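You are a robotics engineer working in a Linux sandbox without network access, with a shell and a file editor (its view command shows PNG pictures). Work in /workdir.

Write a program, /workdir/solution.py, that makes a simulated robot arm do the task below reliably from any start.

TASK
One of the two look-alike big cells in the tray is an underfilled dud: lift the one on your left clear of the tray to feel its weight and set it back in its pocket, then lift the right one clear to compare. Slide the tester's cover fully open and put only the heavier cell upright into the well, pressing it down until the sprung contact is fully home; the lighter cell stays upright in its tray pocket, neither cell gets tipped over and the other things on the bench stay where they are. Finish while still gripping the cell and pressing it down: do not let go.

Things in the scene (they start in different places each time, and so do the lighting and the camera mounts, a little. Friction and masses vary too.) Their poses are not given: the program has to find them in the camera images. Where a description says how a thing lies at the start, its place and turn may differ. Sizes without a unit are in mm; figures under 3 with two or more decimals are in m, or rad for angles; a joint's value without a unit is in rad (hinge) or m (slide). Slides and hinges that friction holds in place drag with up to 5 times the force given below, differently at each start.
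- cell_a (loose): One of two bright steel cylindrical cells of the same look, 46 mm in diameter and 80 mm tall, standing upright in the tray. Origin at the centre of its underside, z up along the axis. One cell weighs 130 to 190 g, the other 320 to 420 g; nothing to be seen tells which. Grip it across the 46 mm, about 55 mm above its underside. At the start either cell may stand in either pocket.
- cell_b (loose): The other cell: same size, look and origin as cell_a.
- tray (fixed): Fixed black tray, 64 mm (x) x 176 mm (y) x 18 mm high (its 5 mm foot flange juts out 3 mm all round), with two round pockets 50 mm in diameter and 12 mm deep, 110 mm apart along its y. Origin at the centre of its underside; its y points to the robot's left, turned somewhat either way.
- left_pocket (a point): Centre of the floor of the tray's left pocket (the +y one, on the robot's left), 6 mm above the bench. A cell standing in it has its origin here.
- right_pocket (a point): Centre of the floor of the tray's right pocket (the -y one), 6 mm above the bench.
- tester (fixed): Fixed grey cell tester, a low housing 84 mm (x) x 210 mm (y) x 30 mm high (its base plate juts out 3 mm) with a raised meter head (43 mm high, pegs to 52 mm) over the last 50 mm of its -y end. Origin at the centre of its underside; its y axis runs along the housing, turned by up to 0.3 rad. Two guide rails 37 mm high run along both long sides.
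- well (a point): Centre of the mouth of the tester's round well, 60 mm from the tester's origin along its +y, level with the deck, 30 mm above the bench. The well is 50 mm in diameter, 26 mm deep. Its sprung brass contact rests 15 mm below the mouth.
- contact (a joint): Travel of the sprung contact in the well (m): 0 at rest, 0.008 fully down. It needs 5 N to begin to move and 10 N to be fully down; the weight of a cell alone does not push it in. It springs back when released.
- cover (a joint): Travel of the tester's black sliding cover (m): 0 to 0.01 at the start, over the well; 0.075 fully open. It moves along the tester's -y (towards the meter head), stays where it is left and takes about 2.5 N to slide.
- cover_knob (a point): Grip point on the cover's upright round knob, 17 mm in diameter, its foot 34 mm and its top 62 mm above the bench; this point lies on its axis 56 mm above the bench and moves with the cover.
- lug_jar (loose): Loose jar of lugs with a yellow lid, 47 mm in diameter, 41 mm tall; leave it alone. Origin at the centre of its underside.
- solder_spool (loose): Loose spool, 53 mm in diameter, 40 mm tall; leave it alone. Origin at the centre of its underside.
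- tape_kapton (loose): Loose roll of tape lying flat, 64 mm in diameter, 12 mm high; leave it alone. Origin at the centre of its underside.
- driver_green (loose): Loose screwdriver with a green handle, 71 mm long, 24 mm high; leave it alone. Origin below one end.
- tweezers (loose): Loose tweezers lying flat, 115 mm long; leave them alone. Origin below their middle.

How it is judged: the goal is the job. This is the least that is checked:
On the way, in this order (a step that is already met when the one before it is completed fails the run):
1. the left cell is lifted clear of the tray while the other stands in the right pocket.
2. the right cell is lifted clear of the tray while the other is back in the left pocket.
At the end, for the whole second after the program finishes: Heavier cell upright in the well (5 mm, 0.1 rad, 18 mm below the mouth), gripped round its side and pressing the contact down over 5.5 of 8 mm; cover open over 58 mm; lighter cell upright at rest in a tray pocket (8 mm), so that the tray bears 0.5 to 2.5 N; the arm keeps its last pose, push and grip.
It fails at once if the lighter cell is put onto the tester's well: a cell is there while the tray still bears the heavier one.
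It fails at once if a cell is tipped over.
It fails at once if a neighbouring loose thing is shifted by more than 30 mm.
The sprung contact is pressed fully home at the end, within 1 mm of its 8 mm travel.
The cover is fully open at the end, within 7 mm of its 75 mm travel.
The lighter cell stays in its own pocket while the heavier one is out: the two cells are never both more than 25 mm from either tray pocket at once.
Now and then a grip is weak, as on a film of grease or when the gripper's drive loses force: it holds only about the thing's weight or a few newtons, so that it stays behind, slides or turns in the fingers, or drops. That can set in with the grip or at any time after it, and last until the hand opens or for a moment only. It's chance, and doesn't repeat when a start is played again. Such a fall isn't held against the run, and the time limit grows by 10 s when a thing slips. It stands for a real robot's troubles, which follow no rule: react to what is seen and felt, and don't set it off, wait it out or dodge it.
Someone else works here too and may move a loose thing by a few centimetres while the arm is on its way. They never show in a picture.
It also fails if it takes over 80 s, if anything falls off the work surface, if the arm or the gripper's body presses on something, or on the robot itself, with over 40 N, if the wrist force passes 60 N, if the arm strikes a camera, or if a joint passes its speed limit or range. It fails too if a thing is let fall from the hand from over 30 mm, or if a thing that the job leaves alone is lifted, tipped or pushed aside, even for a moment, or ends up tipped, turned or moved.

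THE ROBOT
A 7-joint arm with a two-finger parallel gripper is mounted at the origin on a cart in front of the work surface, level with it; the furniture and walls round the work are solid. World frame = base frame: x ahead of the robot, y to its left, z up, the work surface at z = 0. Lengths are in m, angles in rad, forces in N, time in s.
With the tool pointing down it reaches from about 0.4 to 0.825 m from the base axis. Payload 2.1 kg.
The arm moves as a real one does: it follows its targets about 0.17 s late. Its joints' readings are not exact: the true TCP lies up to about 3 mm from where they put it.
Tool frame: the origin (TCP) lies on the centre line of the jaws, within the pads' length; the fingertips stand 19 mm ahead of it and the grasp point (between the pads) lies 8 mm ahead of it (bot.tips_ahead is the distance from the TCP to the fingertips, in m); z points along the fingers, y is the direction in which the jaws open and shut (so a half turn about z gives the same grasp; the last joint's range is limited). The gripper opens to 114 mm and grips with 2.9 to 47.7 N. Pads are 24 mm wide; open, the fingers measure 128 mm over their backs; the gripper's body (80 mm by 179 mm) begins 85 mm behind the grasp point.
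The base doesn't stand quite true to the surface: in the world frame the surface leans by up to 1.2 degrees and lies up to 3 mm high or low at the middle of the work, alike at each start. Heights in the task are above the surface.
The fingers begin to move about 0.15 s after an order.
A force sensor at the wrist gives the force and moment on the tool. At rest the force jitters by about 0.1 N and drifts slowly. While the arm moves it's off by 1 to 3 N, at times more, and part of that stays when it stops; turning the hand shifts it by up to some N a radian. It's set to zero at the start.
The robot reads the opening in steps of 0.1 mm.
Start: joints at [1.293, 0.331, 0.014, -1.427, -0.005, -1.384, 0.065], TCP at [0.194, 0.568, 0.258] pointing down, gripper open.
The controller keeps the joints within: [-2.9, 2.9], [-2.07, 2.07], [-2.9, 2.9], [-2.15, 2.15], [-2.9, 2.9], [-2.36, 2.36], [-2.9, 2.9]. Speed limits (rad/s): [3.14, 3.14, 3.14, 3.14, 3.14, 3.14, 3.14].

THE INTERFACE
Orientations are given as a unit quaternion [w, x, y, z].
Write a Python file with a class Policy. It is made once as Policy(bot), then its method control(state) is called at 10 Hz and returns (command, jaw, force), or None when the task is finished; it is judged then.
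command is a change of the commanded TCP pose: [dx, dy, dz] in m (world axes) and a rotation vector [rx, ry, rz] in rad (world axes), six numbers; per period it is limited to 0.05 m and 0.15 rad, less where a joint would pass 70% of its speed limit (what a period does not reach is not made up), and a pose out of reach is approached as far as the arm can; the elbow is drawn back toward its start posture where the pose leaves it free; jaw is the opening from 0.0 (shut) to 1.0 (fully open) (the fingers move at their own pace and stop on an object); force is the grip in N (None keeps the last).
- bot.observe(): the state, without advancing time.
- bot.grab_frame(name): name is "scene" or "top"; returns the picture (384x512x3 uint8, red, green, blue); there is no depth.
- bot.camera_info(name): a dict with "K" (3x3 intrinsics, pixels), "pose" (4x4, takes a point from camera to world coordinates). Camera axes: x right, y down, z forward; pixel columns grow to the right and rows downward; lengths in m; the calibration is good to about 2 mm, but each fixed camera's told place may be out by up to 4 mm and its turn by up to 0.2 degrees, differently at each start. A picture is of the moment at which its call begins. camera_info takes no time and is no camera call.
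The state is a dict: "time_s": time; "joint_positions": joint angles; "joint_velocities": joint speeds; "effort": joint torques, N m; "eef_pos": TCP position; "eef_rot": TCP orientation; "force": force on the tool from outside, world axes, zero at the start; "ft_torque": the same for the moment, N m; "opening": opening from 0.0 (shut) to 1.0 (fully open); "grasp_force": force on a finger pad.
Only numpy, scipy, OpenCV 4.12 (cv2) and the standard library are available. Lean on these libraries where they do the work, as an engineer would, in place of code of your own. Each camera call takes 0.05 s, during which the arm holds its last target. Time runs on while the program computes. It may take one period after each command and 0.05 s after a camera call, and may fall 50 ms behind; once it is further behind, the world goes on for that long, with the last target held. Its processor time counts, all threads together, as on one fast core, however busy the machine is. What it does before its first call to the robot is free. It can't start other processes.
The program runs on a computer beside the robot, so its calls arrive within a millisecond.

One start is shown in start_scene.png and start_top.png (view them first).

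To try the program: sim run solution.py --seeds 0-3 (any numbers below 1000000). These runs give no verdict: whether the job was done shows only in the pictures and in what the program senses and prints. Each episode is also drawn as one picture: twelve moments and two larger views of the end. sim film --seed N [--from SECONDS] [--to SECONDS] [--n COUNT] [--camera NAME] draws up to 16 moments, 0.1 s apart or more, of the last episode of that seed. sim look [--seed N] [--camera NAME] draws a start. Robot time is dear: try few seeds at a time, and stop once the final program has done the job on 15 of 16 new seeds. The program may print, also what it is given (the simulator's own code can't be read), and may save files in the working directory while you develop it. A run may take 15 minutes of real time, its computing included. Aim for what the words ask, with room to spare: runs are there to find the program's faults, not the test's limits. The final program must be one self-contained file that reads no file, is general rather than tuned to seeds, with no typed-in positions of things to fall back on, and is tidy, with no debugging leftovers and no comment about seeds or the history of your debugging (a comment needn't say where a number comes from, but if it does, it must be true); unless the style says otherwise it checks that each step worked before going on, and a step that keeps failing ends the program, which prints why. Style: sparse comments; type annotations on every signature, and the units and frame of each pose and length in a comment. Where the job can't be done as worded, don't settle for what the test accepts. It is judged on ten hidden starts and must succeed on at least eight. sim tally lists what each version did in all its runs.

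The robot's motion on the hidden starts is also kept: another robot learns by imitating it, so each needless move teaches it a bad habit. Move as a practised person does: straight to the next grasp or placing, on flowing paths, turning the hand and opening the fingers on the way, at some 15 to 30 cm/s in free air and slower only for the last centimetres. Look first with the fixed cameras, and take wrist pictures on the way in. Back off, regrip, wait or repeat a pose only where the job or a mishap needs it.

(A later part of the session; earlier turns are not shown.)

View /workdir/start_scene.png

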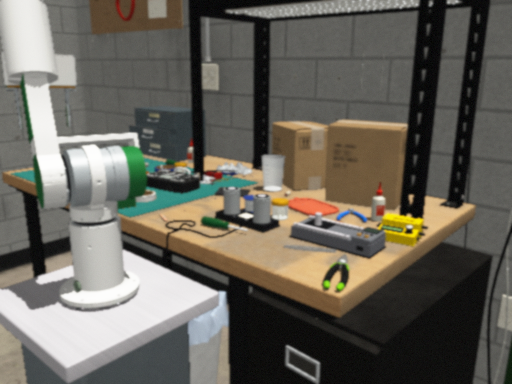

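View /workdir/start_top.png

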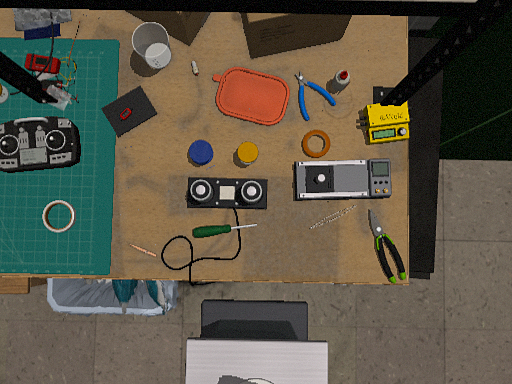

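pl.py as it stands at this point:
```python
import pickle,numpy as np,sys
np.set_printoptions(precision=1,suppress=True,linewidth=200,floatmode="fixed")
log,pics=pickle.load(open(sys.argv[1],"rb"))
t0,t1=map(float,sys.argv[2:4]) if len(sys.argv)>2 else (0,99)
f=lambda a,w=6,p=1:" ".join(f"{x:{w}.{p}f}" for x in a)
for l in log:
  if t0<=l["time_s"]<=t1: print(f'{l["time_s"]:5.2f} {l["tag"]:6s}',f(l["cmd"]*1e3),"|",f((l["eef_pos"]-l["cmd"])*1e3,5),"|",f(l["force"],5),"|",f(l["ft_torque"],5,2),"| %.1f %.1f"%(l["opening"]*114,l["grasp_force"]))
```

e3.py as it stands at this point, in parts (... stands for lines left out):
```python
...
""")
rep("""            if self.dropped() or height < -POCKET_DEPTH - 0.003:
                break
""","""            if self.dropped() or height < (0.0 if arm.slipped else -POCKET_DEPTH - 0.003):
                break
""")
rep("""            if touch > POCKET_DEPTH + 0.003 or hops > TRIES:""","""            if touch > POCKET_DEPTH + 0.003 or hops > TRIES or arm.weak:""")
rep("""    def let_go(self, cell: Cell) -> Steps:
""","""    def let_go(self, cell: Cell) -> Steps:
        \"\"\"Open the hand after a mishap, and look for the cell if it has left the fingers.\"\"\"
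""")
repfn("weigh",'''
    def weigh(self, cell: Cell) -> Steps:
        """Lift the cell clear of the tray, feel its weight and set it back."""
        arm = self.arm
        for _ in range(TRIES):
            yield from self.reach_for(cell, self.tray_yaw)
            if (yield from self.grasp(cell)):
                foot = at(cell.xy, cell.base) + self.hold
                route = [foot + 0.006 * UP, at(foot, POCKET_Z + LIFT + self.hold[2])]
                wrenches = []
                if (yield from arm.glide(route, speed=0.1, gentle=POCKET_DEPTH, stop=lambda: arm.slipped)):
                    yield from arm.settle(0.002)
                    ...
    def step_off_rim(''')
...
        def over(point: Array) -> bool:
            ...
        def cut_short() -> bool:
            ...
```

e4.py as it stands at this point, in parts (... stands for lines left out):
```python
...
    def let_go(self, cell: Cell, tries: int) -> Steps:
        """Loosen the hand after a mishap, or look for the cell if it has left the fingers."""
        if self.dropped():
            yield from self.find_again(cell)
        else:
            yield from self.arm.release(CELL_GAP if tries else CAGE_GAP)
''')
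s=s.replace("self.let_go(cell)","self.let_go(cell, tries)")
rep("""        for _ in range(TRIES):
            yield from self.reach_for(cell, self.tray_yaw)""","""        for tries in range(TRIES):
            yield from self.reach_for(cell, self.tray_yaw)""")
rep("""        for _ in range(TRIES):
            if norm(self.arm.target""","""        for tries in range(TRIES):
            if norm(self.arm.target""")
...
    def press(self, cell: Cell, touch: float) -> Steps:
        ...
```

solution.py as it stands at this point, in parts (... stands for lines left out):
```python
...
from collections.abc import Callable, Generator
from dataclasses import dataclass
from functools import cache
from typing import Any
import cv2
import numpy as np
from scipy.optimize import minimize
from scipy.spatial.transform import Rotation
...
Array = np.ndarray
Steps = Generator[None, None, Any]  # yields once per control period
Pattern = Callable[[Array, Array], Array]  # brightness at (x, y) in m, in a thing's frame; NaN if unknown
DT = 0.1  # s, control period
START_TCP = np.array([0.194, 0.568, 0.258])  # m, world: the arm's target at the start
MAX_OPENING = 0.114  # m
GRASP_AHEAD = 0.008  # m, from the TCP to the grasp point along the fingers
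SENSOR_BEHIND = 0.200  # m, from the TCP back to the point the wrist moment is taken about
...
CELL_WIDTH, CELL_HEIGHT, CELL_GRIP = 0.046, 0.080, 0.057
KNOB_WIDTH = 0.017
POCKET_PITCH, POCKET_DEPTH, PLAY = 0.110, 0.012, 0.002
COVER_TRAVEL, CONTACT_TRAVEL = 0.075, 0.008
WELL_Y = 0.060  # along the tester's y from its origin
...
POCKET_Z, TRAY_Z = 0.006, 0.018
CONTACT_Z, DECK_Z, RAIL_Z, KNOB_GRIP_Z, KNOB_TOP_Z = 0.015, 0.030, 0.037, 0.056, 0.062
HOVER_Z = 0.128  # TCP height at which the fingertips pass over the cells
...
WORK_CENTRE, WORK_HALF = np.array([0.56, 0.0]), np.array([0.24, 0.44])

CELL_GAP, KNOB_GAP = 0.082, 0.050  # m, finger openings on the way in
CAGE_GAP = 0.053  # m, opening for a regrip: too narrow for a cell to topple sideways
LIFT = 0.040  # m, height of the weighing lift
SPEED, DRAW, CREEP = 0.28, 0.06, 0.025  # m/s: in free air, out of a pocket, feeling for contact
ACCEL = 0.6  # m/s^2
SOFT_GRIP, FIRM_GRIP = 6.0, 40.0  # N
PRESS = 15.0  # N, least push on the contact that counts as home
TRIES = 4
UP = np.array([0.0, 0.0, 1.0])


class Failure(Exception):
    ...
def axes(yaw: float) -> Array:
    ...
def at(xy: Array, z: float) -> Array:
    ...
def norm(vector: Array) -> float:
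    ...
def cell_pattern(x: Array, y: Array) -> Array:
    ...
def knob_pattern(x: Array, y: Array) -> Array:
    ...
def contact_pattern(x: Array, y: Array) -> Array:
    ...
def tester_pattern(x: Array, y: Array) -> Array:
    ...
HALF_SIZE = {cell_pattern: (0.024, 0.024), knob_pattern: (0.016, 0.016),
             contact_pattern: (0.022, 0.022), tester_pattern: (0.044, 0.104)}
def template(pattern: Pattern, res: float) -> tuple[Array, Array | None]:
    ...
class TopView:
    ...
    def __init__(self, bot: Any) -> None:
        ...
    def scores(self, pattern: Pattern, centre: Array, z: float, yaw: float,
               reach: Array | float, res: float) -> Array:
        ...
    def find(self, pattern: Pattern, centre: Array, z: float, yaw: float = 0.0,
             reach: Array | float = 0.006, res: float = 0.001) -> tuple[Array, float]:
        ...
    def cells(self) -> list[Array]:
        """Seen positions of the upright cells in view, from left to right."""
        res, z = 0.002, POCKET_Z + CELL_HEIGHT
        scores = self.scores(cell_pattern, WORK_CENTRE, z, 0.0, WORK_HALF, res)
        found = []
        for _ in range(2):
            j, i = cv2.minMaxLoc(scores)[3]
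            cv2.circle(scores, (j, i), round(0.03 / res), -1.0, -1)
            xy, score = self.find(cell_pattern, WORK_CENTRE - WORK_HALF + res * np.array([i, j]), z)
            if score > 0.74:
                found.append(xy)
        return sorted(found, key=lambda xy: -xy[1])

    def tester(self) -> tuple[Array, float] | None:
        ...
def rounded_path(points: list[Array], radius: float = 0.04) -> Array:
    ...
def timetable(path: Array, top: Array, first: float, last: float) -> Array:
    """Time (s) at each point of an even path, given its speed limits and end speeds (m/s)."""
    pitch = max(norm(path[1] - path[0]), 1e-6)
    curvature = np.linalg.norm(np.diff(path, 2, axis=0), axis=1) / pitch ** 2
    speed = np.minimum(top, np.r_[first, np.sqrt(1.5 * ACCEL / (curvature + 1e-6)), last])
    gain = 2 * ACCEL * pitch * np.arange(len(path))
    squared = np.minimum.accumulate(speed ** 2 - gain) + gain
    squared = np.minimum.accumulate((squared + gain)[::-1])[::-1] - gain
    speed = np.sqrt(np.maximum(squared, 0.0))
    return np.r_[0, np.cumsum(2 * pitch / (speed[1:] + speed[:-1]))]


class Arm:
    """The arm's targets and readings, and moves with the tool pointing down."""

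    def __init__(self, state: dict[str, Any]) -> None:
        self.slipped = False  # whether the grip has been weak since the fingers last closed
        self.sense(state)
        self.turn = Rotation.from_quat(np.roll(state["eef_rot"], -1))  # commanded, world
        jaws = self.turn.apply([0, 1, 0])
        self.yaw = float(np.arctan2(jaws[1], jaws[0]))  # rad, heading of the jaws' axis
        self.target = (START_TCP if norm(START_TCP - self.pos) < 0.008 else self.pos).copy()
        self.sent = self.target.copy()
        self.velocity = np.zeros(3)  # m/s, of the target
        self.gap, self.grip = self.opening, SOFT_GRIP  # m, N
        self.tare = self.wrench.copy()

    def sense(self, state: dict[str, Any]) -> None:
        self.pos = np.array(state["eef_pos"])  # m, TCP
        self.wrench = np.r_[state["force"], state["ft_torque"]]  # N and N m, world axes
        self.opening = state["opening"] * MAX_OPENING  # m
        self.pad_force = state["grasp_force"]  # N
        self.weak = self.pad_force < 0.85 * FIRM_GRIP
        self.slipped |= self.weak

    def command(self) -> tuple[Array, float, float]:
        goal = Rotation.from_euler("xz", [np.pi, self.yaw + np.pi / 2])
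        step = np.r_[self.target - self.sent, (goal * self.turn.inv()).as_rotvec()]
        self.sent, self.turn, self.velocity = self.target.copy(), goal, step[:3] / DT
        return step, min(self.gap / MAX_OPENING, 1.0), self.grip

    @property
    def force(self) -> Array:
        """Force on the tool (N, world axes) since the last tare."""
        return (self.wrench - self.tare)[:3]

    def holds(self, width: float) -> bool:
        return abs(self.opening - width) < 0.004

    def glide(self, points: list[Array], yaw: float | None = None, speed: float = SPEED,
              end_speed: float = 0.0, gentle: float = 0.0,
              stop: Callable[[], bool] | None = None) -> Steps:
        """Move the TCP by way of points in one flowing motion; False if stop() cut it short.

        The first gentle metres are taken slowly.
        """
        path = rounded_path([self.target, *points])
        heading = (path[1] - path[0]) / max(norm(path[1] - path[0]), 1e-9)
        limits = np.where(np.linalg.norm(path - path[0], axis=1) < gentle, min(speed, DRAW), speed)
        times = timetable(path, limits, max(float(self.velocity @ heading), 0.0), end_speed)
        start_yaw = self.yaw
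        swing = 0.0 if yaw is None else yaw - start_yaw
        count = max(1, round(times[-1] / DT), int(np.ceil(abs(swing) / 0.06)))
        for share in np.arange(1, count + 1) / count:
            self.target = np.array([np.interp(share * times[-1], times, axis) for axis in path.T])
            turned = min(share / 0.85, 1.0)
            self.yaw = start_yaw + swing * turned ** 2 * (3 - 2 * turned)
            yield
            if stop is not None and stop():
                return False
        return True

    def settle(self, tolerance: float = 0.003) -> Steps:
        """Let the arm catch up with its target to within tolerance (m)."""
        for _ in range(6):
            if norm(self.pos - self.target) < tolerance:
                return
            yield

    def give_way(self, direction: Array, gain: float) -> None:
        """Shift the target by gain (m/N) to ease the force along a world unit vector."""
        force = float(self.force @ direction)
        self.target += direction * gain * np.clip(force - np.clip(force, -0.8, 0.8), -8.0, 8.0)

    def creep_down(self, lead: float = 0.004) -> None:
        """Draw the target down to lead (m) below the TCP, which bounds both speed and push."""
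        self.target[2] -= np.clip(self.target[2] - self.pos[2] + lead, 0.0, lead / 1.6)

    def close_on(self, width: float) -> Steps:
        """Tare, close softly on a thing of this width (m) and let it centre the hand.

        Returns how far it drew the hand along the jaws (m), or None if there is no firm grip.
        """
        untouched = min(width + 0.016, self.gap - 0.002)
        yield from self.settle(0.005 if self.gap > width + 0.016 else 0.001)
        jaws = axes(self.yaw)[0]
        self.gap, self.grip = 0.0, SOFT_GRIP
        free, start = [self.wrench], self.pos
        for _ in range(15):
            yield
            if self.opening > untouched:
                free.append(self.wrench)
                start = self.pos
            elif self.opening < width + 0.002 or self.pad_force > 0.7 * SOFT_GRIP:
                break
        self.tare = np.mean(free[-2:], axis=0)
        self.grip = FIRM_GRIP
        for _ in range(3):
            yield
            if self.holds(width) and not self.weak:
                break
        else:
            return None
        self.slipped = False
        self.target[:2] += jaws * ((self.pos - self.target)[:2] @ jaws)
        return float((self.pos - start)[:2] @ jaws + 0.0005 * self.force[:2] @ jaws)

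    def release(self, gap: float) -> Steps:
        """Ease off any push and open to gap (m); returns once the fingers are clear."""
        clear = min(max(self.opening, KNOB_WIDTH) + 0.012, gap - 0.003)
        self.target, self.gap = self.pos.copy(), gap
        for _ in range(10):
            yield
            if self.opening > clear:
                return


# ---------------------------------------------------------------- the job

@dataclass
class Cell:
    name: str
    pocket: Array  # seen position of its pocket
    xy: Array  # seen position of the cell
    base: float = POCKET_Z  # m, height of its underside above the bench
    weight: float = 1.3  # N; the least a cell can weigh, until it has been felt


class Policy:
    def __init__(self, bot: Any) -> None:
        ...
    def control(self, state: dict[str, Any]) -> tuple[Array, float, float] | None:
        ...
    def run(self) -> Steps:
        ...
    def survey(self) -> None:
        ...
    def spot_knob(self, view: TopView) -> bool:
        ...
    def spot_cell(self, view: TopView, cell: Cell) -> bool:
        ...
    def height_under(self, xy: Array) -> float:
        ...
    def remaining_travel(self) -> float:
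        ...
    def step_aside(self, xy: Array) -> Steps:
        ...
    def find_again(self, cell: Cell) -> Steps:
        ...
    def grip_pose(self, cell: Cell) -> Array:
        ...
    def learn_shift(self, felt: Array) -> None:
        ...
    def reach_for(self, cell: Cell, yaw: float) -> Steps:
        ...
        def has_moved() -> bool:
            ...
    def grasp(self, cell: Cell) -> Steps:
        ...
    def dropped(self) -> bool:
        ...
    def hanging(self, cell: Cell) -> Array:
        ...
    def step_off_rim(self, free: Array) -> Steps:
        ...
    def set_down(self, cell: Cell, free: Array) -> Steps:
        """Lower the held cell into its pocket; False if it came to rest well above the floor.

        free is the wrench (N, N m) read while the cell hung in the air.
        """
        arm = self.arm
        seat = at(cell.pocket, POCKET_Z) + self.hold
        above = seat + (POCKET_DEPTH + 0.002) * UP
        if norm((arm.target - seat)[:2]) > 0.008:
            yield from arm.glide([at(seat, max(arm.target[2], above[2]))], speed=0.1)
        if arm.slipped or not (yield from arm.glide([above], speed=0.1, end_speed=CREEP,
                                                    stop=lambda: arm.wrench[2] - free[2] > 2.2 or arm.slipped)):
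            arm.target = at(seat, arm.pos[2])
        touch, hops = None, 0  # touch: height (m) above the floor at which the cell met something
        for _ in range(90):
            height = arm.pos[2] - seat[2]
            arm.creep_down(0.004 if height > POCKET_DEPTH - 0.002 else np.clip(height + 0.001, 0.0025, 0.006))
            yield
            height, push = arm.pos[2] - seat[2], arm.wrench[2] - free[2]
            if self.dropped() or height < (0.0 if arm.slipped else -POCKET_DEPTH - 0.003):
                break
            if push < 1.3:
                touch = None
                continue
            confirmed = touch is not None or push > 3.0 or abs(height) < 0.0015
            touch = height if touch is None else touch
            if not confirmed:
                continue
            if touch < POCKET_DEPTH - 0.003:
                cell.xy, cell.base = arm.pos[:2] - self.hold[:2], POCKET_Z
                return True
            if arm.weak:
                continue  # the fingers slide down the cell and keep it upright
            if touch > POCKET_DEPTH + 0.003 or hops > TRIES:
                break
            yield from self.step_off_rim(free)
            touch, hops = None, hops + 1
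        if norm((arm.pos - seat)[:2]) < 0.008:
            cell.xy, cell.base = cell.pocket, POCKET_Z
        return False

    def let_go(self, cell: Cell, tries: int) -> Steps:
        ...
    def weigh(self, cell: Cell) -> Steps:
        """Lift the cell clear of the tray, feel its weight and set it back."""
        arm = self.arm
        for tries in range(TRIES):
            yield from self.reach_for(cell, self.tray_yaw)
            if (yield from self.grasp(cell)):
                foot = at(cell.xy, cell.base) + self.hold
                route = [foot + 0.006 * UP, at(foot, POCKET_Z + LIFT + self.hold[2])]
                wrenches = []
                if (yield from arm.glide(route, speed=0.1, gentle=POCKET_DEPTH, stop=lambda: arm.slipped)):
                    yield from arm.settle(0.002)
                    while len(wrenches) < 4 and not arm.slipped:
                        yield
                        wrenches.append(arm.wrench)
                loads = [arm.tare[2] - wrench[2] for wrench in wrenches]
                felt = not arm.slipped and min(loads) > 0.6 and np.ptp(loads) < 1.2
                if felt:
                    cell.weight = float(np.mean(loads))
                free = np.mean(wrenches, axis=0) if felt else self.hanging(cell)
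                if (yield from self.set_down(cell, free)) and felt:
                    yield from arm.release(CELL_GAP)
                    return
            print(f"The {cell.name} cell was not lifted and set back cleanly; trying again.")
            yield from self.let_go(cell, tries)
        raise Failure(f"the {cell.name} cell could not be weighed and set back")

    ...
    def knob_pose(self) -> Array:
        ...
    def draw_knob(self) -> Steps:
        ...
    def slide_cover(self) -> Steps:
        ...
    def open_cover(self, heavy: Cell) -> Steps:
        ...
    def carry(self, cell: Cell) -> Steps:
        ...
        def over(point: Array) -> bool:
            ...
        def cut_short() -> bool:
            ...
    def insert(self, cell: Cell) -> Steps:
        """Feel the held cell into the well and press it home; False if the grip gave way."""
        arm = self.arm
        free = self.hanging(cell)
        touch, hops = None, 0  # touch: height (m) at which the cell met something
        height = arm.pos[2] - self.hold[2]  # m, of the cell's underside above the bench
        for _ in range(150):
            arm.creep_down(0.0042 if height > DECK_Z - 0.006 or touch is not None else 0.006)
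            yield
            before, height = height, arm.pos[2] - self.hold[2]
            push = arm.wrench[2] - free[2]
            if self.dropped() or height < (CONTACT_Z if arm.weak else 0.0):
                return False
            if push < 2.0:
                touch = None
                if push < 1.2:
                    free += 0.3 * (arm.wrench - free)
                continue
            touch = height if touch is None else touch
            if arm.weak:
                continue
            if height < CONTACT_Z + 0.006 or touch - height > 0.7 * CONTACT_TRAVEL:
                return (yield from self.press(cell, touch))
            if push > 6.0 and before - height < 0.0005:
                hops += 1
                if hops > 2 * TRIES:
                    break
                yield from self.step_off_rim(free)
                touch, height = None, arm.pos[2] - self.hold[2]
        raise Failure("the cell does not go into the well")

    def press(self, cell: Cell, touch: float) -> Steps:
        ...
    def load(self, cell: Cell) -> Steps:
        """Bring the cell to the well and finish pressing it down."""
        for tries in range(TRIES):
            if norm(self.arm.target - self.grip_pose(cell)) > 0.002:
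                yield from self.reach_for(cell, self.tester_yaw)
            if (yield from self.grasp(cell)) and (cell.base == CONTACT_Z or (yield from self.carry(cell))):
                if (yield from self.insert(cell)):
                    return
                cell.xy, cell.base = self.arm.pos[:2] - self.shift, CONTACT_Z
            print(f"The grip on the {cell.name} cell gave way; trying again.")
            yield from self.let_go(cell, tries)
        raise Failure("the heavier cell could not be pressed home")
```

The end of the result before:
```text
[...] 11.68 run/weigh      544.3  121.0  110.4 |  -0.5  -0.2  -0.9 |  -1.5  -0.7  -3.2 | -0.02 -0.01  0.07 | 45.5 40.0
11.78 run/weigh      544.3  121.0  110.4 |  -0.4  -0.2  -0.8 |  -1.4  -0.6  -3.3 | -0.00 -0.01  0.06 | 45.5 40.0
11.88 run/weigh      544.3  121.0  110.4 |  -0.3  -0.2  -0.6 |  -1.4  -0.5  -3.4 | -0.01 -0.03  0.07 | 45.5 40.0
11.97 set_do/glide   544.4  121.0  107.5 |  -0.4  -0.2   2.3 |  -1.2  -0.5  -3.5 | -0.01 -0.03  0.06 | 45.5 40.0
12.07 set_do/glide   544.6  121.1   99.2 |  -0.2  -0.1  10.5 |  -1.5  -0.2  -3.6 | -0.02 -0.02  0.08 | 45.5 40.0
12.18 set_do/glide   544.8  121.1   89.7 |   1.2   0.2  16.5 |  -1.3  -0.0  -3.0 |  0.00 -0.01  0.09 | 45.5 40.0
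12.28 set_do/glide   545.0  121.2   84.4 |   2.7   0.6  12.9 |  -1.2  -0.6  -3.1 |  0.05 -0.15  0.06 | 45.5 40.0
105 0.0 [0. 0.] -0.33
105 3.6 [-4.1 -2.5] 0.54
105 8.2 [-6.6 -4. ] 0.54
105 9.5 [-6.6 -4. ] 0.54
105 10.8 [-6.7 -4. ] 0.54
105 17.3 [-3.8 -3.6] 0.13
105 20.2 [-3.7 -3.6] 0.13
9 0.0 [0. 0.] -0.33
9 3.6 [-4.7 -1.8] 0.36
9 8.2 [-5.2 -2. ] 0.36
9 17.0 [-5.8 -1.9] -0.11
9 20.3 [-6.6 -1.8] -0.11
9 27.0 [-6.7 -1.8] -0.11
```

```bash
cd /workdir; python3 pl.py logs/9.pkl 23.9 29
```

```text
23.93 load/insert    516.6  -72.6   80.5 |  -0.2  -0.1   4.1 |   0.1   0.2  -3.2 | -0.03  0.01  0.00 | 45.5 40.0
24.02 load/insert    516.6  -72.6   78.5 |  -0.2  -0.1   3.3 |   0.2  -0.2  -3.3 | -0.03  0.01  0.00 | 45.5 40.0
24.12 load/insert    516.6  -72.6   75.8 |  -0.2  -0.0   4.8 |  -0.6  -0.1   2.0 | -0.03  0.03 -0.00 | 45.5 40.0
24.23 insert/press   516.6  -72.6   75.8 |  -0.2  -0.0   2.7 |  -0.3   0.1   2.8 | -0.02 -0.02 -0.01 | 45.5 40.0
24.32 insert/press   516.6  -72.6   74.4 |  -0.2  -0.0   2.7 |  -0.3   0.4   4.4 |  0.01  0.05 -0.01 | 45.5 40.0
24.43 insert/press   516.6  -72.6   73.0 |  -0.2  -0.0   2.7 |  -0.5   0.3   5.1 | -0.00  0.11 -0.00 | 45.5 40.0
24.52 insert/press   516.6  -72.6   71.4 |  -0.1  -0.0   2.8 |  -0.7   0.2   5.7 |  0.03  0.12 -0.00 | 45.5 40.0
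24.62 insert/press   516.6  -72.6   69.9 |   0.0  -0.0   3.3 |  -1.6   0.5   9.7 |  0.09  0.25  0.00 | 45.5 40.0
24.73 insert/press   516.6  -72.6   68.8 |   0.2   0.0   3.9 |  -2.4   0.4  12.1 |  0.04  0.47 -0.01 | 45.5 40.0
24.82 insert/press   516.6  -72.6   68.3 |   0.2  -0.0   3.4 |  -2.7   0.6  11.8 |  0.09  0.47  0.00 | 45.5 40.0
24.93 insert/press   516.6  -72.6   67.2 |   0.2  -0.0   3.7 |  -3.0   0.4  11.9 |  0.08  0.49 -0.01 | 45.5 40.0
25.02 insert/press   516.6  -72.6   66.2 |   0.2  -0.1   3.7 |  -2.9   0.5  11.9 |  0.07  0.48 -0.01 | 45.5 40.0
25.12 insert/press   516.6  -72.6   65.2 |   0.2  -0.1   3.7 |  -2.9   0.6  12.1 |  0.09  0.46 -0.01 | 45.5 40.0
25.23 insert/press   516.6  -72.6   64.2 |   0.2  -0.1   3.7 |  -2.9   0.5  11.8 |  0.06  0.46  0.01 | 45.5 40.0
25.32 insert/press   516.6  -72.6   63.1 |   0.2  -0.1   3.8 |  -2.9   0.4  12.0 |  0.06  0.46  0.01 | 45.5 40.0
25.43 insert/press   516.6  -72.6   62.0 |   0.2  -0.1   3.8 |  -2.8   0.3  12.3 |  0.07  0.47 -0.00 | 45.5 40.0
25.52 let_go/releas  516.8  -72.7   65.8 |   0.0  -0.0  -0.6 |  -2.6   0.2  12.5 |  0.09  0.49  0.00 | 45.5 40.0
25.62 let_go/releas  516.8  -72.7   65.8 |   0.6   0.2  -1.8 |   0.2  -0.2  -0.6 | -0.01  0.02 -0.00 | 48.5 0.0
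25.73 let_go/releas  516.8  -72.7   65.8 |   0.2   0.2  -2.2 |   0.4  -0.2  -0.7 | -0.01  0.01  0.01 | 52.4 0.0
25.82 reach_/glide   516.8  -72.7   69.0 |  -1.3   0.1  -5.3 |  -0.3   0.1  -0.4 |  0.00  0.02 -0.01 | 52.9 0.0
25.93 reach_/glide   516.8  -72.7   76.8 |  -1.7  -0.4 -12.3 |   0.5  -0.1  -0.6 | -0.04 -0.02 -0.00 | 53.0 0.0
26.02 reach_/glide   516.8  -72.7   80.0 |  -2.8  -0.6 -10.5 |  -0.3  -0.1   0.0 | -0.01  0.00  0.01 | 53.0 0.0
26.12 close_/settle  516.8  -72.7   80.0 |  -1.2  -0.5  -4.8 |   0.4  -0.2  -0.2 | -0.03 -0.01 -0.01 | 53.0 0.0
26.23 close_/settle  516.8  -72.7   80.0 |  -0.7  -0.4  -2.2 |   0.2  -0.2  -0.0 | -0.04  0.00  0.00 | 53.0 0.0
26.32 close_/settle  516.8  -72.7   80.0 |  -0.6  -0.2  -1.3 |   0.0   0.1  -0.1 | -0.02  0.02 -0.01 | 53.0 0.0
26.43 close_/settle  516.8  -72.7   80.0 |  -0.5  -0.1  -0.9 |   0.0  -0.1  -0.2 | -0.00  0.01  0.00 | 53.0 0.0
26.52 close_/settle  516.8  -72.7   80.0 |  -0.4  -0.1  -0.7 |   0.0   0.1   0.0 | -0.02 -0.00  0.00 | 53.0 0.0
26.62 grasp/close_   516.8  -72.7   80.0 |  -0.3  -0.1  -0.6 |  -0.0  -0.0  -0.3 | -0.03  0.01  0.01 | 53.0 0.0
26.73 grasp/close_   516.8  -72.7   80.0 |  -0.2  -0.1  -0.5 |  -0.1  -0.1  -0.4 | -0.03 -0.00 -0.02 | 50.1 0.0
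26.82 grasp/close_   516.8  -72.7   80.0 |  -0.1  -0.1  -0.5 |  -0.0  -0.0  -0.6 | -0.03 -0.04 -0.01 | 46.1 6.0
26.93 grasp/close_   516.8  -72.7   80.0 |  -0.1  -0.1  -0.5 |  -0.2   0.1  -0.8 | -0.03 -0.02 -0.00 | 45.7 39.9
27.02 load/insert    516.7  -72.7   76.3 |  -0.0  -0.1   3.3 |  -0.4   0.1  -0.5 | -0.03  0.00 -0.00 | 45.7 39.9
27.12 insert/press   516.7  -72.7   75.5 |   0.0  -0.1   4.0 |  -0.3   0.1  -0.0 | -0.04  0.03 -0.02 | 45.7 39.9
27.23 insert/press   516.7  -72.7   75.4 |   0.3  -0.2   3.8 |  -1.2   0.4   1.8 |  0.01  0.22 -0.00 | 45.5 39.9
27.32 insert/press   516.7  -72.7   75.1 |   0.5  -0.2   3.0 |  -1.2   0.1   2.6 |  0.04  0.26 -0.03 | 45.5 39.9
27.43 insert/press   516.7  -72.7   73.8 |   0.5  -0.2   3.0 |  -0.5  -0.0   3.1 |  0.02  0.22 -0.01 | 45.5 39.9
27.52 insert/press   516.7  -72.7   72.5 |   0.5  -0.2   2.9 |  -0.5  -0.1   4.3 |  0.03  0.20  0.01 | 45.5 39.9
27.62 insert/press   516.7  -72.7   71.0 |   0.5  -0.2   2.9 |  -0.5   0.1   5.2 |  0.06  0.20 -0.02 | 45.5 39.9
27.73 insert/press   516.7  -72.7   69.5 |   0.6  -0.2   3.0 |  -0.9   0.4   5.8 |  0.06  0.20 -0.01 | 45.5 39.9
27.82 insert/press   516.7  -72.7   67.9 |   0.6  -0.2   3.5 |  -1.4   0.7  10.1 |  0.15  0.40 -0.00 | 45.5 39.9
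27.93 insert/press   516.7  -72.7   66.8 |   0.7  -0.2   4.5 |  -3.3   0.4  16.1 |  0.14  0.83 -0.00 | 45.5 39.9
28.02 insert/press   516.7  -72.7   66.8 |   0.7  -0.2   4.5 |  -4.7   0.7  19.8 |  0.24  1.18 -0.01 | 45.5 39.9
28.12 insert/press   516.7  -72.7   66.8 |   0.7  -0.2   4.5 |  -5.1   0.9  21.0 |  0.26  1.30  0.01 | 45.5 39.9
28.23 insert/press   516.7  -72.7   66.8 |   0.7  -0.2   4.4 |  -5.4   1.1  22.0 |  0.31  1.35 -0.00 | 45.5 39.9
```

```bash
cd /workdir; cat > e6.py <<'E'
exec(open("ed.py").read())
rep("6.0, 40.0  # N","6.0, 45.0  # N")
rep("until it has been felt\n","until it has been felt\n    perched: bool = False  # whether it may be resting on a rim, from where it would topple\n")
repfn("let_go",'''
    def let_go(self, cell: Cell) -> Steps:
        """Open the hand after a mishap, and look for the cell if it has left the fingers."""
        if self.dropped():
            yield from self.find_again(cell)
        else:
            yield from self.arm.release(CAGE_GAP if cell.perched else CELL_GAP)
        cell.perched = False
''')
s=s.replace("self.let_go(cell, tries)","self.let_go(cell)").replace("for tries in range","for _ in range")
rep("""            height, push = arm.pos[2] - seat[2], arm.wrench[2] - free[2]
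""","""            height, push = arm.pos[2] - seat[2], arm.wrench[2] - free[2]
            cell.perched |= height > POCKET_DEPTH - 0.003
""")
rep("""                cell.xy, cell.base = arm.pos[:2] - self.hold[:2], POCKET_Z
""","""                cell.xy, cell.base, cell.perched = arm.pos[:2] - self.hold[:2], POCKET_Z, False
""")
rep("""            touch = height if touch is None else touch
            if arm.weak:
""","""            touch = height if touch is None else touch
            cell.perched = touch > CONTACT_Z + 0.006
            if arm.weak:
""")
open("solution.py","w").write(s)
E
python3 e6.py; sed -i 's/<34/<38/g' devtail.py; cat -n solution.py | sed -n '1,60p;150,700p'
```

```text
     1	"""Weigh two cells by hand, open the tester's cover and press the heavier cell into the well.
     2	
     3	Units are m, rad, N and s. Poses are in the world frame unless a comment says otherwise.
     4	A "seen" position is a world (x, y) as the top camera gives it; it is a few mm from where the
     5	arm's readings put the same place, and that difference is felt whenever the fingers close.
     6	"""
     7	from collections.abc import Callable, Generator
     8	from dataclasses import dataclass
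     9	from functools import cache
    10	from typing import Any
    11	
    12	import cv2
    13	import numpy as np
    14	from scipy.optimize import minimize
    15	from scipy.spatial.transform import Rotation
    16	
    17	cv2.setNumThreads(1)
    18	
    19	Array = np.ndarray
    20	Steps = Generator[None, None, Any]  # yields once per control period
    21	Pattern = Callable[[Array, Array], Array]  # brightness at (x, y) in m, in a thing's frame; NaN if unknown
    22	
    23	DT = 0.1  # s, control period
    24	START_TCP = np.array([0.194, 0.568, 0.258])  # m, world: the arm's target at the start
    25	MAX_OPENING = 0.114  # m
    26	GRASP_AHEAD = 0.008  # m, from the TCP to the grasp point along the fingers
    27	SENSOR_BEHIND = 0.200  # m, from the TCP back to the point the wrist moment is taken about
    28	
    29	# Sizes in m.
    30	CELL_WIDTH, CELL_HEIGHT, CELL_GRIP = 0.046, 0.080, 0.057
    31	KNOB_WIDTH = 0.017
    32	POCKET_PITCH, POCKET_DEPTH, PLAY = 0.110, 0.012, 0.002
    33	COVER_TRAVEL, CONTACT_TRAVEL = 0.075, 0.008
    34	WELL_Y = 0.060  # along the tester's y from its origin
    35	# Heights above the bench in m.
    36	POCKET_Z, TRAY_Z = 0.006, 0.018
    37	CONTACT_Z, DECK_Z, RAIL_Z, KNOB_GRIP_Z, KNOB_TOP_Z = 0.015, 0.030, 0.037, 0.056, 0.062
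    38	HOVER_Z = 0.128  # TCP height at which the fingertips pass over the cells
    39	# The searched part of the bench: centre and half size in m, world (x, y).
    40	WORK_CENTRE, WORK_HALF = np.array([0.56, 0.0]), np.array([0.24, 0.44])
    41	
    42	CELL_GAP, KNOB_GAP = 0.082, 0.050  # m, finger openings on the way in
    43	CAGE_GAP = 0.053  # m, opening for a regrip: too narrow for a cell to topple sideways
    44	LIFT = 0.040  # m, height of the weighing lift
    45	SPEED, DRAW, CREEP = 0.28, 0.06, 0.025  # m/s: in free air, out of a pocket, feeling for contact
    46	ACCEL = 0.6  # m/s^2
    47	SOFT_GRIP, FIRM_GRIP = 6.0, 45.0  # N
    48	PRESS = 15.0  # N, least push on the contact that counts as home
    49	TRIES = 4
    50	UP = np.array([0.0, 0.0, 1.0])
    51	
    52	
    53	class Failure(Exception):
    54	    """A step cannot be completed."""
    55	
    56	
    57	def axes(yaw: float) -> Array:
    58	    """Rows: the x and y axes, in world (x, y), of a frame turned by yaw (rad)."""
    59	    return np.array([[np.cos(yaw), np.sin(yaw)], [-np.sin(yaw), np.cos(yaw)]])
    60	
   150	        scores = self.scores(cell_pattern, WORK_CENTRE, z, 0.0, WORK_HALF, res)
   151	        found = []
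   152	        for _ in range(2):
   153	            j, i = cv2.minMaxLoc(scores)[3]
   154	            cv2.circle(scores, (j, i), round(0.03 / res), -1.0, -1)
   155	            xy, score = self.find(cell_pattern, WORK_CENTRE - WORK_HALF + res * np.array([i, j]), z)
   156	            if score > 0.74:
   157	                found.append(xy)
   158	        return sorted(found, key=lambda xy: -xy[1])
   159	
   160	    def tester(self) -> tuple[Array, float] | None:
   161	        """Seen position of the tester's origin, and its yaw (rad)."""
   162	        coarse = [(*self.find(tester_pattern, WORK_CENTRE, RAIL_Z, yaw, WORK_HALF, 0.004), yaw)
   163	                  for yaw in np.linspace(-0.36, 0.36, 13)]
   164	        xy, _, yaw = max(coarse, key=lambda match: match[1])
   165	        fit = minimize(
   166	            lambda q: -self.scores(tester_pattern, q[:2], RAIL_Z, q[2], 0.0, 0.001).item(),
   167	            at(xy, yaw), method="Nelder-Mead",
   168	            options={"initial_simplex": at(xy, yaw) + np.vstack([np.zeros(3), np.diag([0.002, 0.002, 0.03])]),
   169	                     "xatol": 2e-4, "fatol": 1e-3, "maxfev": 120})
   170	        return (fit.x[:2], float(fit.x[2])) if -fit.fun > 0.6 else None
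   171	
   172	
   173	# ---------------------------------------------------------------- motion
   174	
   175	def rounded_path(points: list[Array], radius: float = 0.04) -> Array:
   176	    """Points 1 mm apart along a polyline whose corners are rounded over up to radius (m)."""
   177	    corners = [points[0]]
   178	    for point in points[1:]:
   179	        if norm(point - corners[-1]) > 1e-5:
   180	            corners.append(point)
   181	    dense = [corners[0][None]]
   182	    t = np.linspace(0, 1, 40)[:, None]
   183	    for k, (a, b, c) in enumerate(zip(corners, corners[1:], corners[2:])):
   184	        before = b + (a - b) * min(radius / norm(a - b), 1.0 if k == 0 else 0.5)
   185	        after = b + (c - b) * min(radius / norm(c - b), 0.9 if k == len(corners) - 3 else 0.5)
   186	        dense.append((1 - t) ** 2 * before + 2 * t * (1 - t) * b + t ** 2 * after)
   187	    line = np.vstack([*dense, corners[-1]])
   188	    length = np.r_[0, np.cumsum(np.linalg.norm(np.diff(line, axis=0), axis=1))]
   189	    stations = np.linspace(0, length[-1], max(4, int(length[-1] / 0.001)))
   190	    return np.column_stack([np.interp(stations, length, column) for column in line.T])
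   191	
   192	
   193	def timetable(path: Array, top: Array, first: float, last: float) -> Array:
   194	    """Time (s) at each point of an even path, given its speed limits and end speeds (m/s)."""
   195	    pitch = max(norm(path[1] - path[0]), 1e-6)
   196	    curvature = np.linalg.norm(np.diff(path, 2, axis=0), axis=1) / pitch ** 2
   197	    speed = np.minimum(top, np.r_[first, np.sqrt(1.5 * ACCEL / (curvature + 1e-6)), last])
   198	    gain = 2 * ACCEL * pitch * np.arange(len(path))
   199	    squared = np.minimum.accumulate(speed ** 2 - gain) + gain
   200	    squared = np.minimum.accumulate((squared + gain)[::-1])[::-1] - gain
   201	    speed = np.sqrt(np.maximum(squared, 0.0))
   202	    return np.r_[0, np.cumsum(2 * pitch / (speed[1:] + speed[:-1]))]
   203	
   204	
   205	class Arm:
   206	    """The arm's targets and readings, and moves with the tool pointing down."""
   207	
   208	    def __init__(self, state: dict[str, Any]) -> None:
   209	        self.slipped = False  # whether the grip has been weak since the fingers last closed
   210	        self.sense(state)
   211	        self.turn = Rotation.from_quat(np.roll(state["eef_rot"], -1))  # commanded, world
   212	        jaws = self.turn.apply([0, 1, 0])
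   213	        self.yaw = float(np.arctan2(jaws[1], jaws[0]))  # rad, heading of the jaws' axis
   214	        self.target = (START_TCP if norm(START_TCP - self.pos) < 0.008 else self.pos).copy()
   215	        self.sent = self.target.copy()
   216	        self.velocity = np.zeros(3)  # m/s, of the target
   217	        self.gap, self.grip = self.opening, SOFT_GRIP  # m, N
   218	        self.tare = self.wrench.copy()
   219	
   220	    def sense(self, state: dict[str, Any]) -> None:
   221	        self.pos = np.array(state["eef_pos"])  # m, TCP
   222	        self.wrench = np.r_[state["force"], state["ft_torque"]]  # N and N m, world axes
   223	        self.opening = state["opening"] * MAX_OPENING  # m
   224	        self.pad_force = state["grasp_force"]  # N
   225	        self.weak = self.pad_force < 0.85 * FIRM_GRIP
   226	        self.slipped |= self.weak
   227	
   228	    def command(self) -> tuple[Array, float, float]:
   229	        goal = Rotation.from_euler("xz", [np.pi, self.yaw + np.pi / 2])
   230	        step = np.r_[self.target - self.sent, (goal * self.turn.inv()).as_rotvec()]
   231	        self.sent, self.turn, self.velocity = self.target.copy(), goal, step[:3] / DT
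   232	        return step, min(self.gap / MAX_OPENING, 1.0), self.grip
   233	
   234	    @property
   235	    def force(self) -> Array:
   236	        """Force on the tool (N, world axes) since the last tare."""
   237	        return (self.wrench - self.tare)[:3]
   238	
   239	    def holds(self, width: float) -> bool:
   240	        return abs(self.opening - width) < 0.004
   241	
   242	    def glide(self, points: list[Array], yaw: float | None = None, speed: float = SPEED,
   243	              end_speed: float = 0.0, gentle: float = 0.0,
   244	              stop: Callable[[], bool] | None = None) -> Steps:
   245	        """Move the TCP by way of points in one flowing motion; False if stop() cut it short.
   246	
   247	        The first gentle metres are taken slowly.
   248	        """
   249	        path = rounded_path([self.target, *points])
   250	        heading = (path[1] - path[0]) / max(norm(path[1] - path[0]), 1e-9)
   251	        limits = np.where(np.linalg.norm(path - path[0], axis=1) < gentle, min(speed, DRAW), speed)
   252	        times = timetable(path, limits, max(float(self.velocity @ heading), 0.0), end_speed)
   253	        start_yaw = self.yaw
   254	        swing = 0.0 if yaw is None else yaw - start_yaw
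   255	        count = max(1, round(times[-1] / DT), int(np.ceil(abs(swing) / 0.06)))
   256	        for share in np.arange(1, count + 1) / count:
   257	            self.target = np.array([np.interp(share * times[-1], times, axis) for axis in path.T])
   258	            turned = min(share / 0.85, 1.0)
   259	            self.yaw = start_yaw + swing * turned ** 2 * (3 - 2 * turned)
   260	            yield
   261	            if stop is not None and stop():
   262	                return False
   263	        return True
   264	
   265	    def settle(self, tolerance: float = 0.003) -> Steps:
   266	        """Let the arm catch up with its target to within tolerance (m)."""
   267	        for _ in range(6):
   268	            if norm(self.pos - self.target) < tolerance:
   269	                return
   270	            yield
   271	
   272	    def give_way(self, direction: Array, gain: float) -> None:
   273	        """Shift the target by gain (m/N) to ease the force along a world unit vector."""
   274	        force = float(self.force @ direction)
   275	        self.target += direction * gain * np.clip(force - np.clip(force, -0.8, 0.8), -8.0, 8.0)
   276	
   277	    def creep_down(self, lead: float = 0.004) -> None:
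   278	        """Draw the target down to lead (m) below the TCP, which bounds both speed and push."""
   279	        self.target[2] -= np.clip(self.target[2] - self.pos[2] + lead, 0.0, lead / 1.6)
   280	
   281	    def close_on(self, width: float) -> Steps:
   282	        """Tare, close softly on a thing of this width (m) and let it centre the hand.
   283	
   284	        Returns how far it drew the hand along the jaws (m), or None if there is no firm grip.
   285	        """
   286	        untouched = min(width + 0.016, self.gap - 0.002)
   287	        yield from self.settle(0.005 if self.gap > width + 0.016 else 0.001)
   288	        jaws = axes(self.yaw)[0]
   289	        self.gap, self.grip = 0.0, SOFT_GRIP
   290	        free, start = [self.wrench], self.pos
   291	        for _ in range(15):
   292	            yield
   293	            if self.opening > untouched:
   294	                free.append(self.wrench)
   295	                start = self.pos
   296	            elif self.opening < width + 0.002 or self.pad_force > 0.7 * SOFT_GRIP:
   297	                break
   298	        self.tare = np.mean(free[-2:], axis=0)
   299	        self.grip = FIRM_GRIP
   300	        for _ in range(3):
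   301	            yield
   302	            if self.holds(width) and not self.weak:
   303	                break
   304	        else:
   305	            return None
   306	        self.slipped = False
   307	        self.target[:2] += jaws * ((self.pos - self.target)[:2] @ jaws)
   308	        return float((self.pos - start)[:2] @ jaws + 0.0005 * self.force[:2] @ jaws)
   309	
   310	    def release(self, gap: float) -> Steps:
   311	        """Ease off any push and open to gap (m); returns once the fingers are clear."""
   312	        clear = min(max(self.opening, KNOB_WIDTH) + 0.012, gap - 0.003)
   313	        self.target, self.gap = self.pos.copy(), gap
   314	        for _ in range(10):
   315	            yield
   316	            if self.opening > clear:
   317	                return
   318	
   319	
   320	# ---------------------------------------------------------------- the job
   321	
   322	@dataclass
   323	class Cell:
   324	    name: str
   325	    pocket: Array  # seen position of its pocket
   326	    xy: Array  # seen position of the cell
   327	    base: float = POCKET_Z  # m, height of its underside above the bench
   328	    weight: float = 1.3  # N; the least a cell can weigh, until it has been felt
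   329	    perched: bool = False  # whether it may be resting on a rim, from where it would topple
   330	
   331	
   332	class Policy:
   333	    def __init__(self, bot: Any) -> None:
   334	        for pattern in HALF_SIZE:
   335	            template(pattern, 0.001)
   336	        self.bot = bot
   337	        self.arm = Arm(bot.observe())
   338	        self.cells: list[Cell] = []
   339	        self.tray_yaw = self.tester_yaw = 0.0  # rad
   340	        self.tester, self.knob, self.well = np.zeros((3, 2))  # seen positions
   341	        self.shift = np.zeros(2)  # m, world (x, y): from a seen position to the arm's reading of it
   342	        self.track_shift = 0.0  # m, the same along the tester's x, as felt on the knob's track
   343	        self.hold = np.zeros(3)  # m, world axes: from the held cell's seen origin to the TCP
   344	        self.job = self.run()
   345	
   346	    def control(self, state: dict[str, Any]) -> tuple[Array, float, float] | None:
   347	        self.arm.sense(state)
   348	        try:
   349	            next(self.job)
   350	        except StopIteration:
   351	            return None
   352	        except Failure as failure:
   353	            print(f"Stopped: {failure}")
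   354	            return None
   355	        return self.arm.command()
   356	
   357	    def run(self) -> Steps:
   358	        self.survey()
   359	        left, right = self.cells
   360	        for _ in range(2):
   361	            yield from self.weigh(left)
   362	            self.spot_cell(TopView(self.bot), right)
   363	            yield from self.weigh(right)
   364	            if abs(left.weight - right.weight) > 0.7:
   365	                break
   366	        else:
   367	            raise Failure("the two cells feel equally heavy")
   368	        heavy = max(self.cells, key=lambda cell: cell.weight)
   369	        print(f"Left cell {left.weight:.2f} N, right cell {right.weight:.2f} N.")
   370	        yield from self.open_cover(heavy)
   371	        yield from self.load(heavy)
   372	        print(f"The {heavy.name} cell is pressed home in the well.")
   373	
   374	    # Looking
   375	
< truncated lines 287-341 >
... """Take the open hand out of the top camera's line of sight to xy; returns a picture."""
   431	        arm = self.arm
   432	        yield from arm.release(CELL_GAP)
   433	        z = max(arm.target[2], HOVER_Z + 0.025)
   434	        yield from arm.glide([at(arm.target, z), at(xy + [0.0, 0.16], z)])
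   435	        yield from arm.settle(0.01)
   436	        return TopView(self.bot)
   437	
   438	    def find_again(self, cell: Cell) -> Steps:
   439	        print(f"Looking for the {cell.name} cell, which is not in the fingers.")
   440	        for _ in range(2):
   441	            view = yield from self.step_aside(self.arm.pos[:2])
   442	            if self.spot_cell(view, cell):
   443	                return
   444	        raise Failure(f"the {cell.name} cell is nowhere to be seen standing upright")
   445	
   446	    # Handling a cell
   447	
   448	    def grip_pose(self, cell: Cell) -> Array:
   449	        return at(cell.xy + self.shift, cell.base + CELL_GRIP + GRASP_AHEAD)
   450	
   451	    def learn_shift(self, felt: Array) -> None:
   452	        """Take over the part of a felt shift (m, world x, y) that lies along the jaws."""
   453	        jaws = axes(self.arm.yaw)[0]
   454	        self.shift = self.shift + jaws * ((felt - self.shift) @ jaws)
   455	
   456	    def reach_for(self, cell: Cell, yaw: float) -> Steps:
   457	        """Bring the open fingers round the cell, with a last look at it before the arm hides it."""
   458	        arm = self.arm
   459	        watching = norm(arm.pos[:2] - cell.xy) > 0.3
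   460	
   461	        def has_moved() -> bool:
   462	            nonlocal watching
   463	            if not watching or norm(arm.pos[:2] - cell.xy) > 0.16:
   464	                return False
   465	            watching, before = False, cell.xy
   466	            self.spot_cell(TopView(self.bot), cell)
   467	            return norm(cell.xy - before) > 0.002
   468	
   469	        while True:
   470	            goal = self.grip_pose(cell)
   471	            hover = HOVER_Z + max(cell.base - POCKET_Z, 0.0)
   472	            aside, ahead = abs(axes(arm.yaw) @ (goal - arm.target)[:2])
   473	            level = abs(goal[2] - arm.target[2]) < 0.015 and abs(yaw - arm.yaw) < 0.05
   474	            if aside < 0.008 and ahead < (POCKET_PITCH + 0.02 if level else 0.01):
   475	                route = [goal]  # the cell is in line with the gap between the fingers
   476	            else:
   477	                arm.gap = CELL_GAP
   478	                route = [at(arm.target, max(hover, arm.target[2])), at(goal, hover), goal]
   479	            if (yield from arm.glide(route, yaw, stop=has_moved)):
   480	                return
   481	
   482	    def grasp(self, cell: Cell) -> Steps:
   483	        """Close on the cell and note how it sits in the hand; False if the grip is no good."""
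   484	        arm = self.arm
   485	        drawn = yield from arm.close_on(CELL_WIDTH)
   486	        if drawn is None:
   487	            return False
   488	        centre = arm.pos[:2].copy()
   489	        if abs(drawn) > 0.0007 and cell.base == POCKET_Z:
   490	            # A cell draws the hand only once it has been pushed against its pocket's wall.
   491	            jaws = axes(arm.yaw)[0]
   492	            centre += jaws * np.sign(drawn) * 0.8 * PLAY
   493	            cell.xy = cell.xy + jaws * ((cell.pocket - cell.xy) @ jaws)
   494	        self.hold = at(centre - cell.xy, arm.pos[2] - cell.base)
   495	        self.learn_shift(self.hold[:2])
   496	        return True
   497	
   498	    def dropped(self) -> bool:
   499	        return not self.arm.holds(CELL_WIDTH)
   500	
   501	    def hanging(self, cell: Cell) -> Array:
   502	        """The wrench (N, N m) to expect while the cell hangs free in the hand."""
   503	        return self.arm.tare - np.r_[cell.weight * UP, 0.0, 0.0, 0.0]
   504	
   505	    def step_off_rim(self, free: Array) -> Steps:
   506	        """Unload the cell and shift it away from the point at which a rim bears on it.
   507	
   508	        free is the wrench (N, N m) read while the cell hung in the air.
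   509	        """
   510	        arm = self.arm
   511	        yield
   512	        fx, fy, fz, mx, my, _ = arm.wrench - free
   513	        lever = SENSOR_BEHIND + self.hold[2]
   514	        bearing = np.array([-my - lever * fx, mx - lever * fy]) / max(fz, 1.0)
   515	        away = -0.0022 * bearing / max(norm(bearing), 1e-6)
   516	        raised = at(arm.target, arm.pos[2] + 0.004)
   517	        yield from arm.glide([raised, raised + at(away, 0.0)], speed=CREEP)
   518	        yield from arm.settle(0.0015)
   519	
   520	    def set_down(self, cell: Cell, free: Array) -> Steps:
   521	        """Lower the held cell into its pocket; False if it came to rest well above the floor.
   522	
   523	        free is the wrench (N, N m) read while the cell hung in the air.
   524	        """
   525	        arm = self.arm
   526	        seat = at(cell.pocket, POCKET_Z) + self.hold
   527	        above = seat + (POCKET_DEPTH + 0.002) * UP
   528	        if norm((arm.target - seat)[:2]) > 0.008:
   529	            yield from arm.glide([at(seat, max(arm.target[2], above[2]))], speed=0.1)
   530	        if arm.slipped or not (yield from arm.glide([above], speed=0.1, end_speed=CREEP,
   531	                                                    stop=lambda: arm.wrench[2] - free[2] > 2.2 or arm.slipped)):
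   532	            arm.target = at(seat, arm.pos[2])
   533	        touch, hops = None, 0  # touch: height (m) above the floor at which the cell met something
   534	        for _ in range(90):
   535	            height = arm.pos[2] - seat[2]
   536	            arm.creep_down(0.004 if height > POCKET_DEPTH - 0.002 else np.clip(height + 0.001, 0.0025, 0.006))
   537	            yield
   538	            height, push = arm.pos[2] - seat[2], arm.wrench[2] - free[2]
   539	            cell.perched |= height > POCKET_DEPTH - 0.003
   540	            if self.dropped() or height < (0.0 if arm.slipped else -POCKET_DEPTH - 0.003):
   541	                break
   542	            if push < 1.3:
   543	                touch = None
   544	                continue
   545	            confirmed = touch is not None or push > 3.0 or abs(height) < 0.0015
   546	            touch = height if touch is None else touch
   547	            if not confirmed:
   548	                continue
   549	            if touch < POCKET_DEPTH - 0.003:
   550	                cell.xy, cell.base, cell.perched = arm.pos[:2] - self.hold[:2], POCKET_Z, False
   551	                return True
   552	            if arm.weak:
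   553	                continue  # the fingers slide down the cell and keep it upright
   554	            if touch > POCKET_DEPTH + 0.003 or hops > TRIES:
   555	                break
   556	            yield from self.step_off_rim(free)
   557	            touch, hops = None, hops + 1
   558	        if norm((arm.pos - seat)[:2]) < 0.008:
   559	            cell.xy, cell.base = cell.pocket, POCKET_Z
   560	        return False
   561	
   562	    def let_go(self, cell: Cell) -> Steps:
   563	        """Open the hand after a mishap, and look for the cell if it has left the fingers."""
   564	        if self.dropped():
   565	            yield from self.find_again(cell)
   566	        else:
   567	            yield from self.arm.release(CAGE_GAP if cell.perched else CELL_GAP)
   568	        cell.perched = False
   569	
   570	    def weigh(self, cell: Cell) -> Steps:
   571	        """Lift the cell clear of the tray, feel its weight and set it back."""
   572	        arm = self.arm
   573	        for _ in range(TRIES):
   574	            yield from self.reach_for(cell, self.tray_yaw)
   575	            if (yield from self.grasp(cell)):
   576	                foot = at(cell.xy, cell.base) + self.hold
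   577	                route = [foot + 0.006 * UP, at(foot, POCKET_Z + LIFT + self.hold[2])]
   578	                wrenches = []
   579	                if (yield from arm.glide(route, speed=0.1, gentle=POCKET_DEPTH, stop=lambda: arm.slipped)):
   580	                    yield from arm.settle(0.002)
   581	                    while len(wrenches) < 4 and not arm.slipped:
   582	                        yield
   583	                        wrenches.append(arm.wrench)
   584	                loads = [arm.tare[2] - wrench[2] for wrench in wrenches]
   585	                felt = not arm.slipped and min(loads) > 0.6 and np.ptp(loads) < 1.2
   586	                if felt:
   587	                    cell.weight = float(np.mean(loads))
   588	                free = np.mean(wrenches, axis=0) if felt else self.hanging(cell)
   589	                if (yield from self.set_down(cell, free)) and felt:
   590	                    yield from arm.release(CELL_GAP)
   591	                    return
   592	            print(f"The {cell.name} cell was not lifted and set back cleanly; trying again.")
   593	            yield from self.let_go(cell)
   594	        raise Failure(f"the {cell.name} cell could not be weighed and set back")
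   595	
   596	    # The tester
   597	
   598	    def knob_pose(self) -> Array:
   599	        return at(self.knob + self.shift, KNOB_GRIP_Z + GRASP_AHEAD)
   600	
   601	    def draw_knob(self) -> Steps:
   602	        """Draw the held knob to the cover's end stop; False if the grip gave way."""
   603	        arm = self.arm
   604	        across, along = axes(self.tester_yaw)
   605	        speed, stalls, offsets = 0.0, 0, []
   606	        for _ in range(50):
   607	            before, left = arm.pos[:2], self.remaining_travel()
   608	            speed = min(speed + ACCEL * DT / 2, float(np.clip(2.5 * left, 0.018, 0.09)))
   609	            arm.target[:2] -= along * speed * DT
   610	            arm.give_way(at(across, 0.0), 0.00015)
   611	            arm.give_way(UP, 0.00005)
   612	            yield
   613	            if arm.weak or not arm.holds(KNOB_WIDTH):
   614	                return False
   615	            step = (before - arm.pos[:2]) @ along
   616	            self.knob = self.knob - along * step
   617	            offsets.append((arm.pos[:2] - self.knob) @ across)
   618	            stalls = stalls + 1 if step < 0.0005 and left < 0.007 and len(offsets) > 4 else 0
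   619	            if stalls > 1 or arm.force[:2] @ along > 26.0:
   620	                break
   621	        self.track_shift = float(np.median(offsets))
   622	        self.learn_shift(across * self.track_shift)
   623	        return True
   624	
   625	    def slide_cover(self) -> Steps:
   626	        """Go to the knob and slide the cover open; False if the knob is lost."""
   627	        arm = self.arm
   628	        goal = self.knob_pose()
   629	        route = [at(arm.target, max(HOVER_Z, arm.target[2])), at(goal, HOVER_Z - 0.015), goal]
   630	        for _ in arm.glide(route, self.tester_yaw):
   631	            if norm((arm.pos - goal)[:2]) < 0.06:
   632	                arm.gap = KNOB_GAP
   633	            yield
   634	        for _ in range(2):
   635	            gripped = (yield from arm.close_on(KNOB_WIDTH)) is not None
   636	            if gripped and (yield from self.draw_knob()):
   637	                return True
   638	            if not gripped and not arm.holds(KNOB_WIDTH):
   639	                break
   640	            print("The grip on the knob gave way; taking it afresh.")
   641	            yield from arm.release(KNOB_GAP)
   642	            yield from arm.glide([self.knob_pose()])
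   643	        return False
   644	
   645	    def open_cover(self, heavy: Cell) -> Steps:
   646	        """Open the cover and go on to the heavy cell, from where the cover can be checked."""
   647	        arm = self.arm
   648	        along = axes(self.tester_yaw)[1]
   649	        for _ in range(TRIES):
   650	            if (yield from self.slide_cover()):
   651	                yield from arm.release(CELL_GAP)
   652	                view = TopView(self.bot)
   653	                for cell in self.cells:
   654	                    if self.spot_cell(view, cell) and cell is not heavy and cell.base != POCKET_Z:
   655	                        print(f"The {cell.name} cell is out of its pocket; putting it back.")
   656	                        yield from self.weigh(cell)
   657	                yield from self.reach_for(heavy, self.tester_yaw)
   658	                view = TopView(self.bot)
   659	            else:
   660	                view = yield from self.step_aside(self.knob)
   661	            knob_seen = self.spot_knob(view)
   662	            contact, score = view.find(contact_pattern, self.well, CONTACT_Z)
   663	            if knob_seen and score > 0.8:
   664	                # The knob's track, which the hand has felt, runs through the well's centre.
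   665	                self.well = self.knob + along * ((contact - self.knob) @ along)
   666	            if not knob_seen:
   667	                knob_seen = self.spot_knob((yield from self.step_aside(self.well)))
   668	            if knob_seen and self.remaining_travel() < 0.004:
   669	                return
   670	            print("The cover is not fully open; taking the knob again.")
   671	        raise Failure("the cover could not be opened fully")
   672	
   673	    def carry(self, cell: Cell) -> Steps:
   674	        """Take the held cell to just above the well; False if it did not come along."""
   675	        arm = self.arm
   676	        jaws = axes(arm.yaw)[0]
   677	        # The fingers centre the cell along the jaws only; across them it keeps its offset.
   678	        xy = self.well + self.hold[:2] + jaws * (self.track_shift - self.hold[:2] @ jaws)
   679	        foot = at(cell.xy, cell.base) + self.hold
   680	        other = next(other for other in self.cells if other is not cell)
   681	        way = self.well - cell.xy
   682	        share = float((other.xy - cell.xy) @ way / max(way @ way, 1e-6))
   683	        over_other = 0 < share < 1 and norm(cell.xy + share * way - other.xy) < 0.09
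   684	        z = (POCKET_Z + CELL_HEIGHT if over_other else RAIL_Z) + 0.028 + self.hold[2]
   685	        weightless = 0
   686	
   687	        def over(point: Array) -> bool:
   688	            return norm((arm.pos - at(point, 0.0))[:2]) < 0.008
   689	
   690	        def cut_short() -> bool:
   691	            nonlocal weightless
   692	            rising = over(foot) and arm.pos[2] > foot[2] + 0.004
   693	            weightless = weightless + 1 if rising and -arm.force[2] < 0.3 * cell.weight else 0
   694	            landed = over(xy) and arm.force[2] > 2.0
   695	            return self.dropped() or weightless > 1 or landed or arm.slipped and (over(foot) or over(xy))
   696	
   697	        route = [foot + 0.006 * UP, at(foot, z), at(xy, z), at(xy, DECK_Z + 0.008 + self.hold[2])]
   698	        if (yield from arm.glide(route, speed=0.24, end_speed=CREEP, gentle=POCKET_DEPTH, stop=cut_short)):
   699	            return True
   700	        if self.dropped():
```

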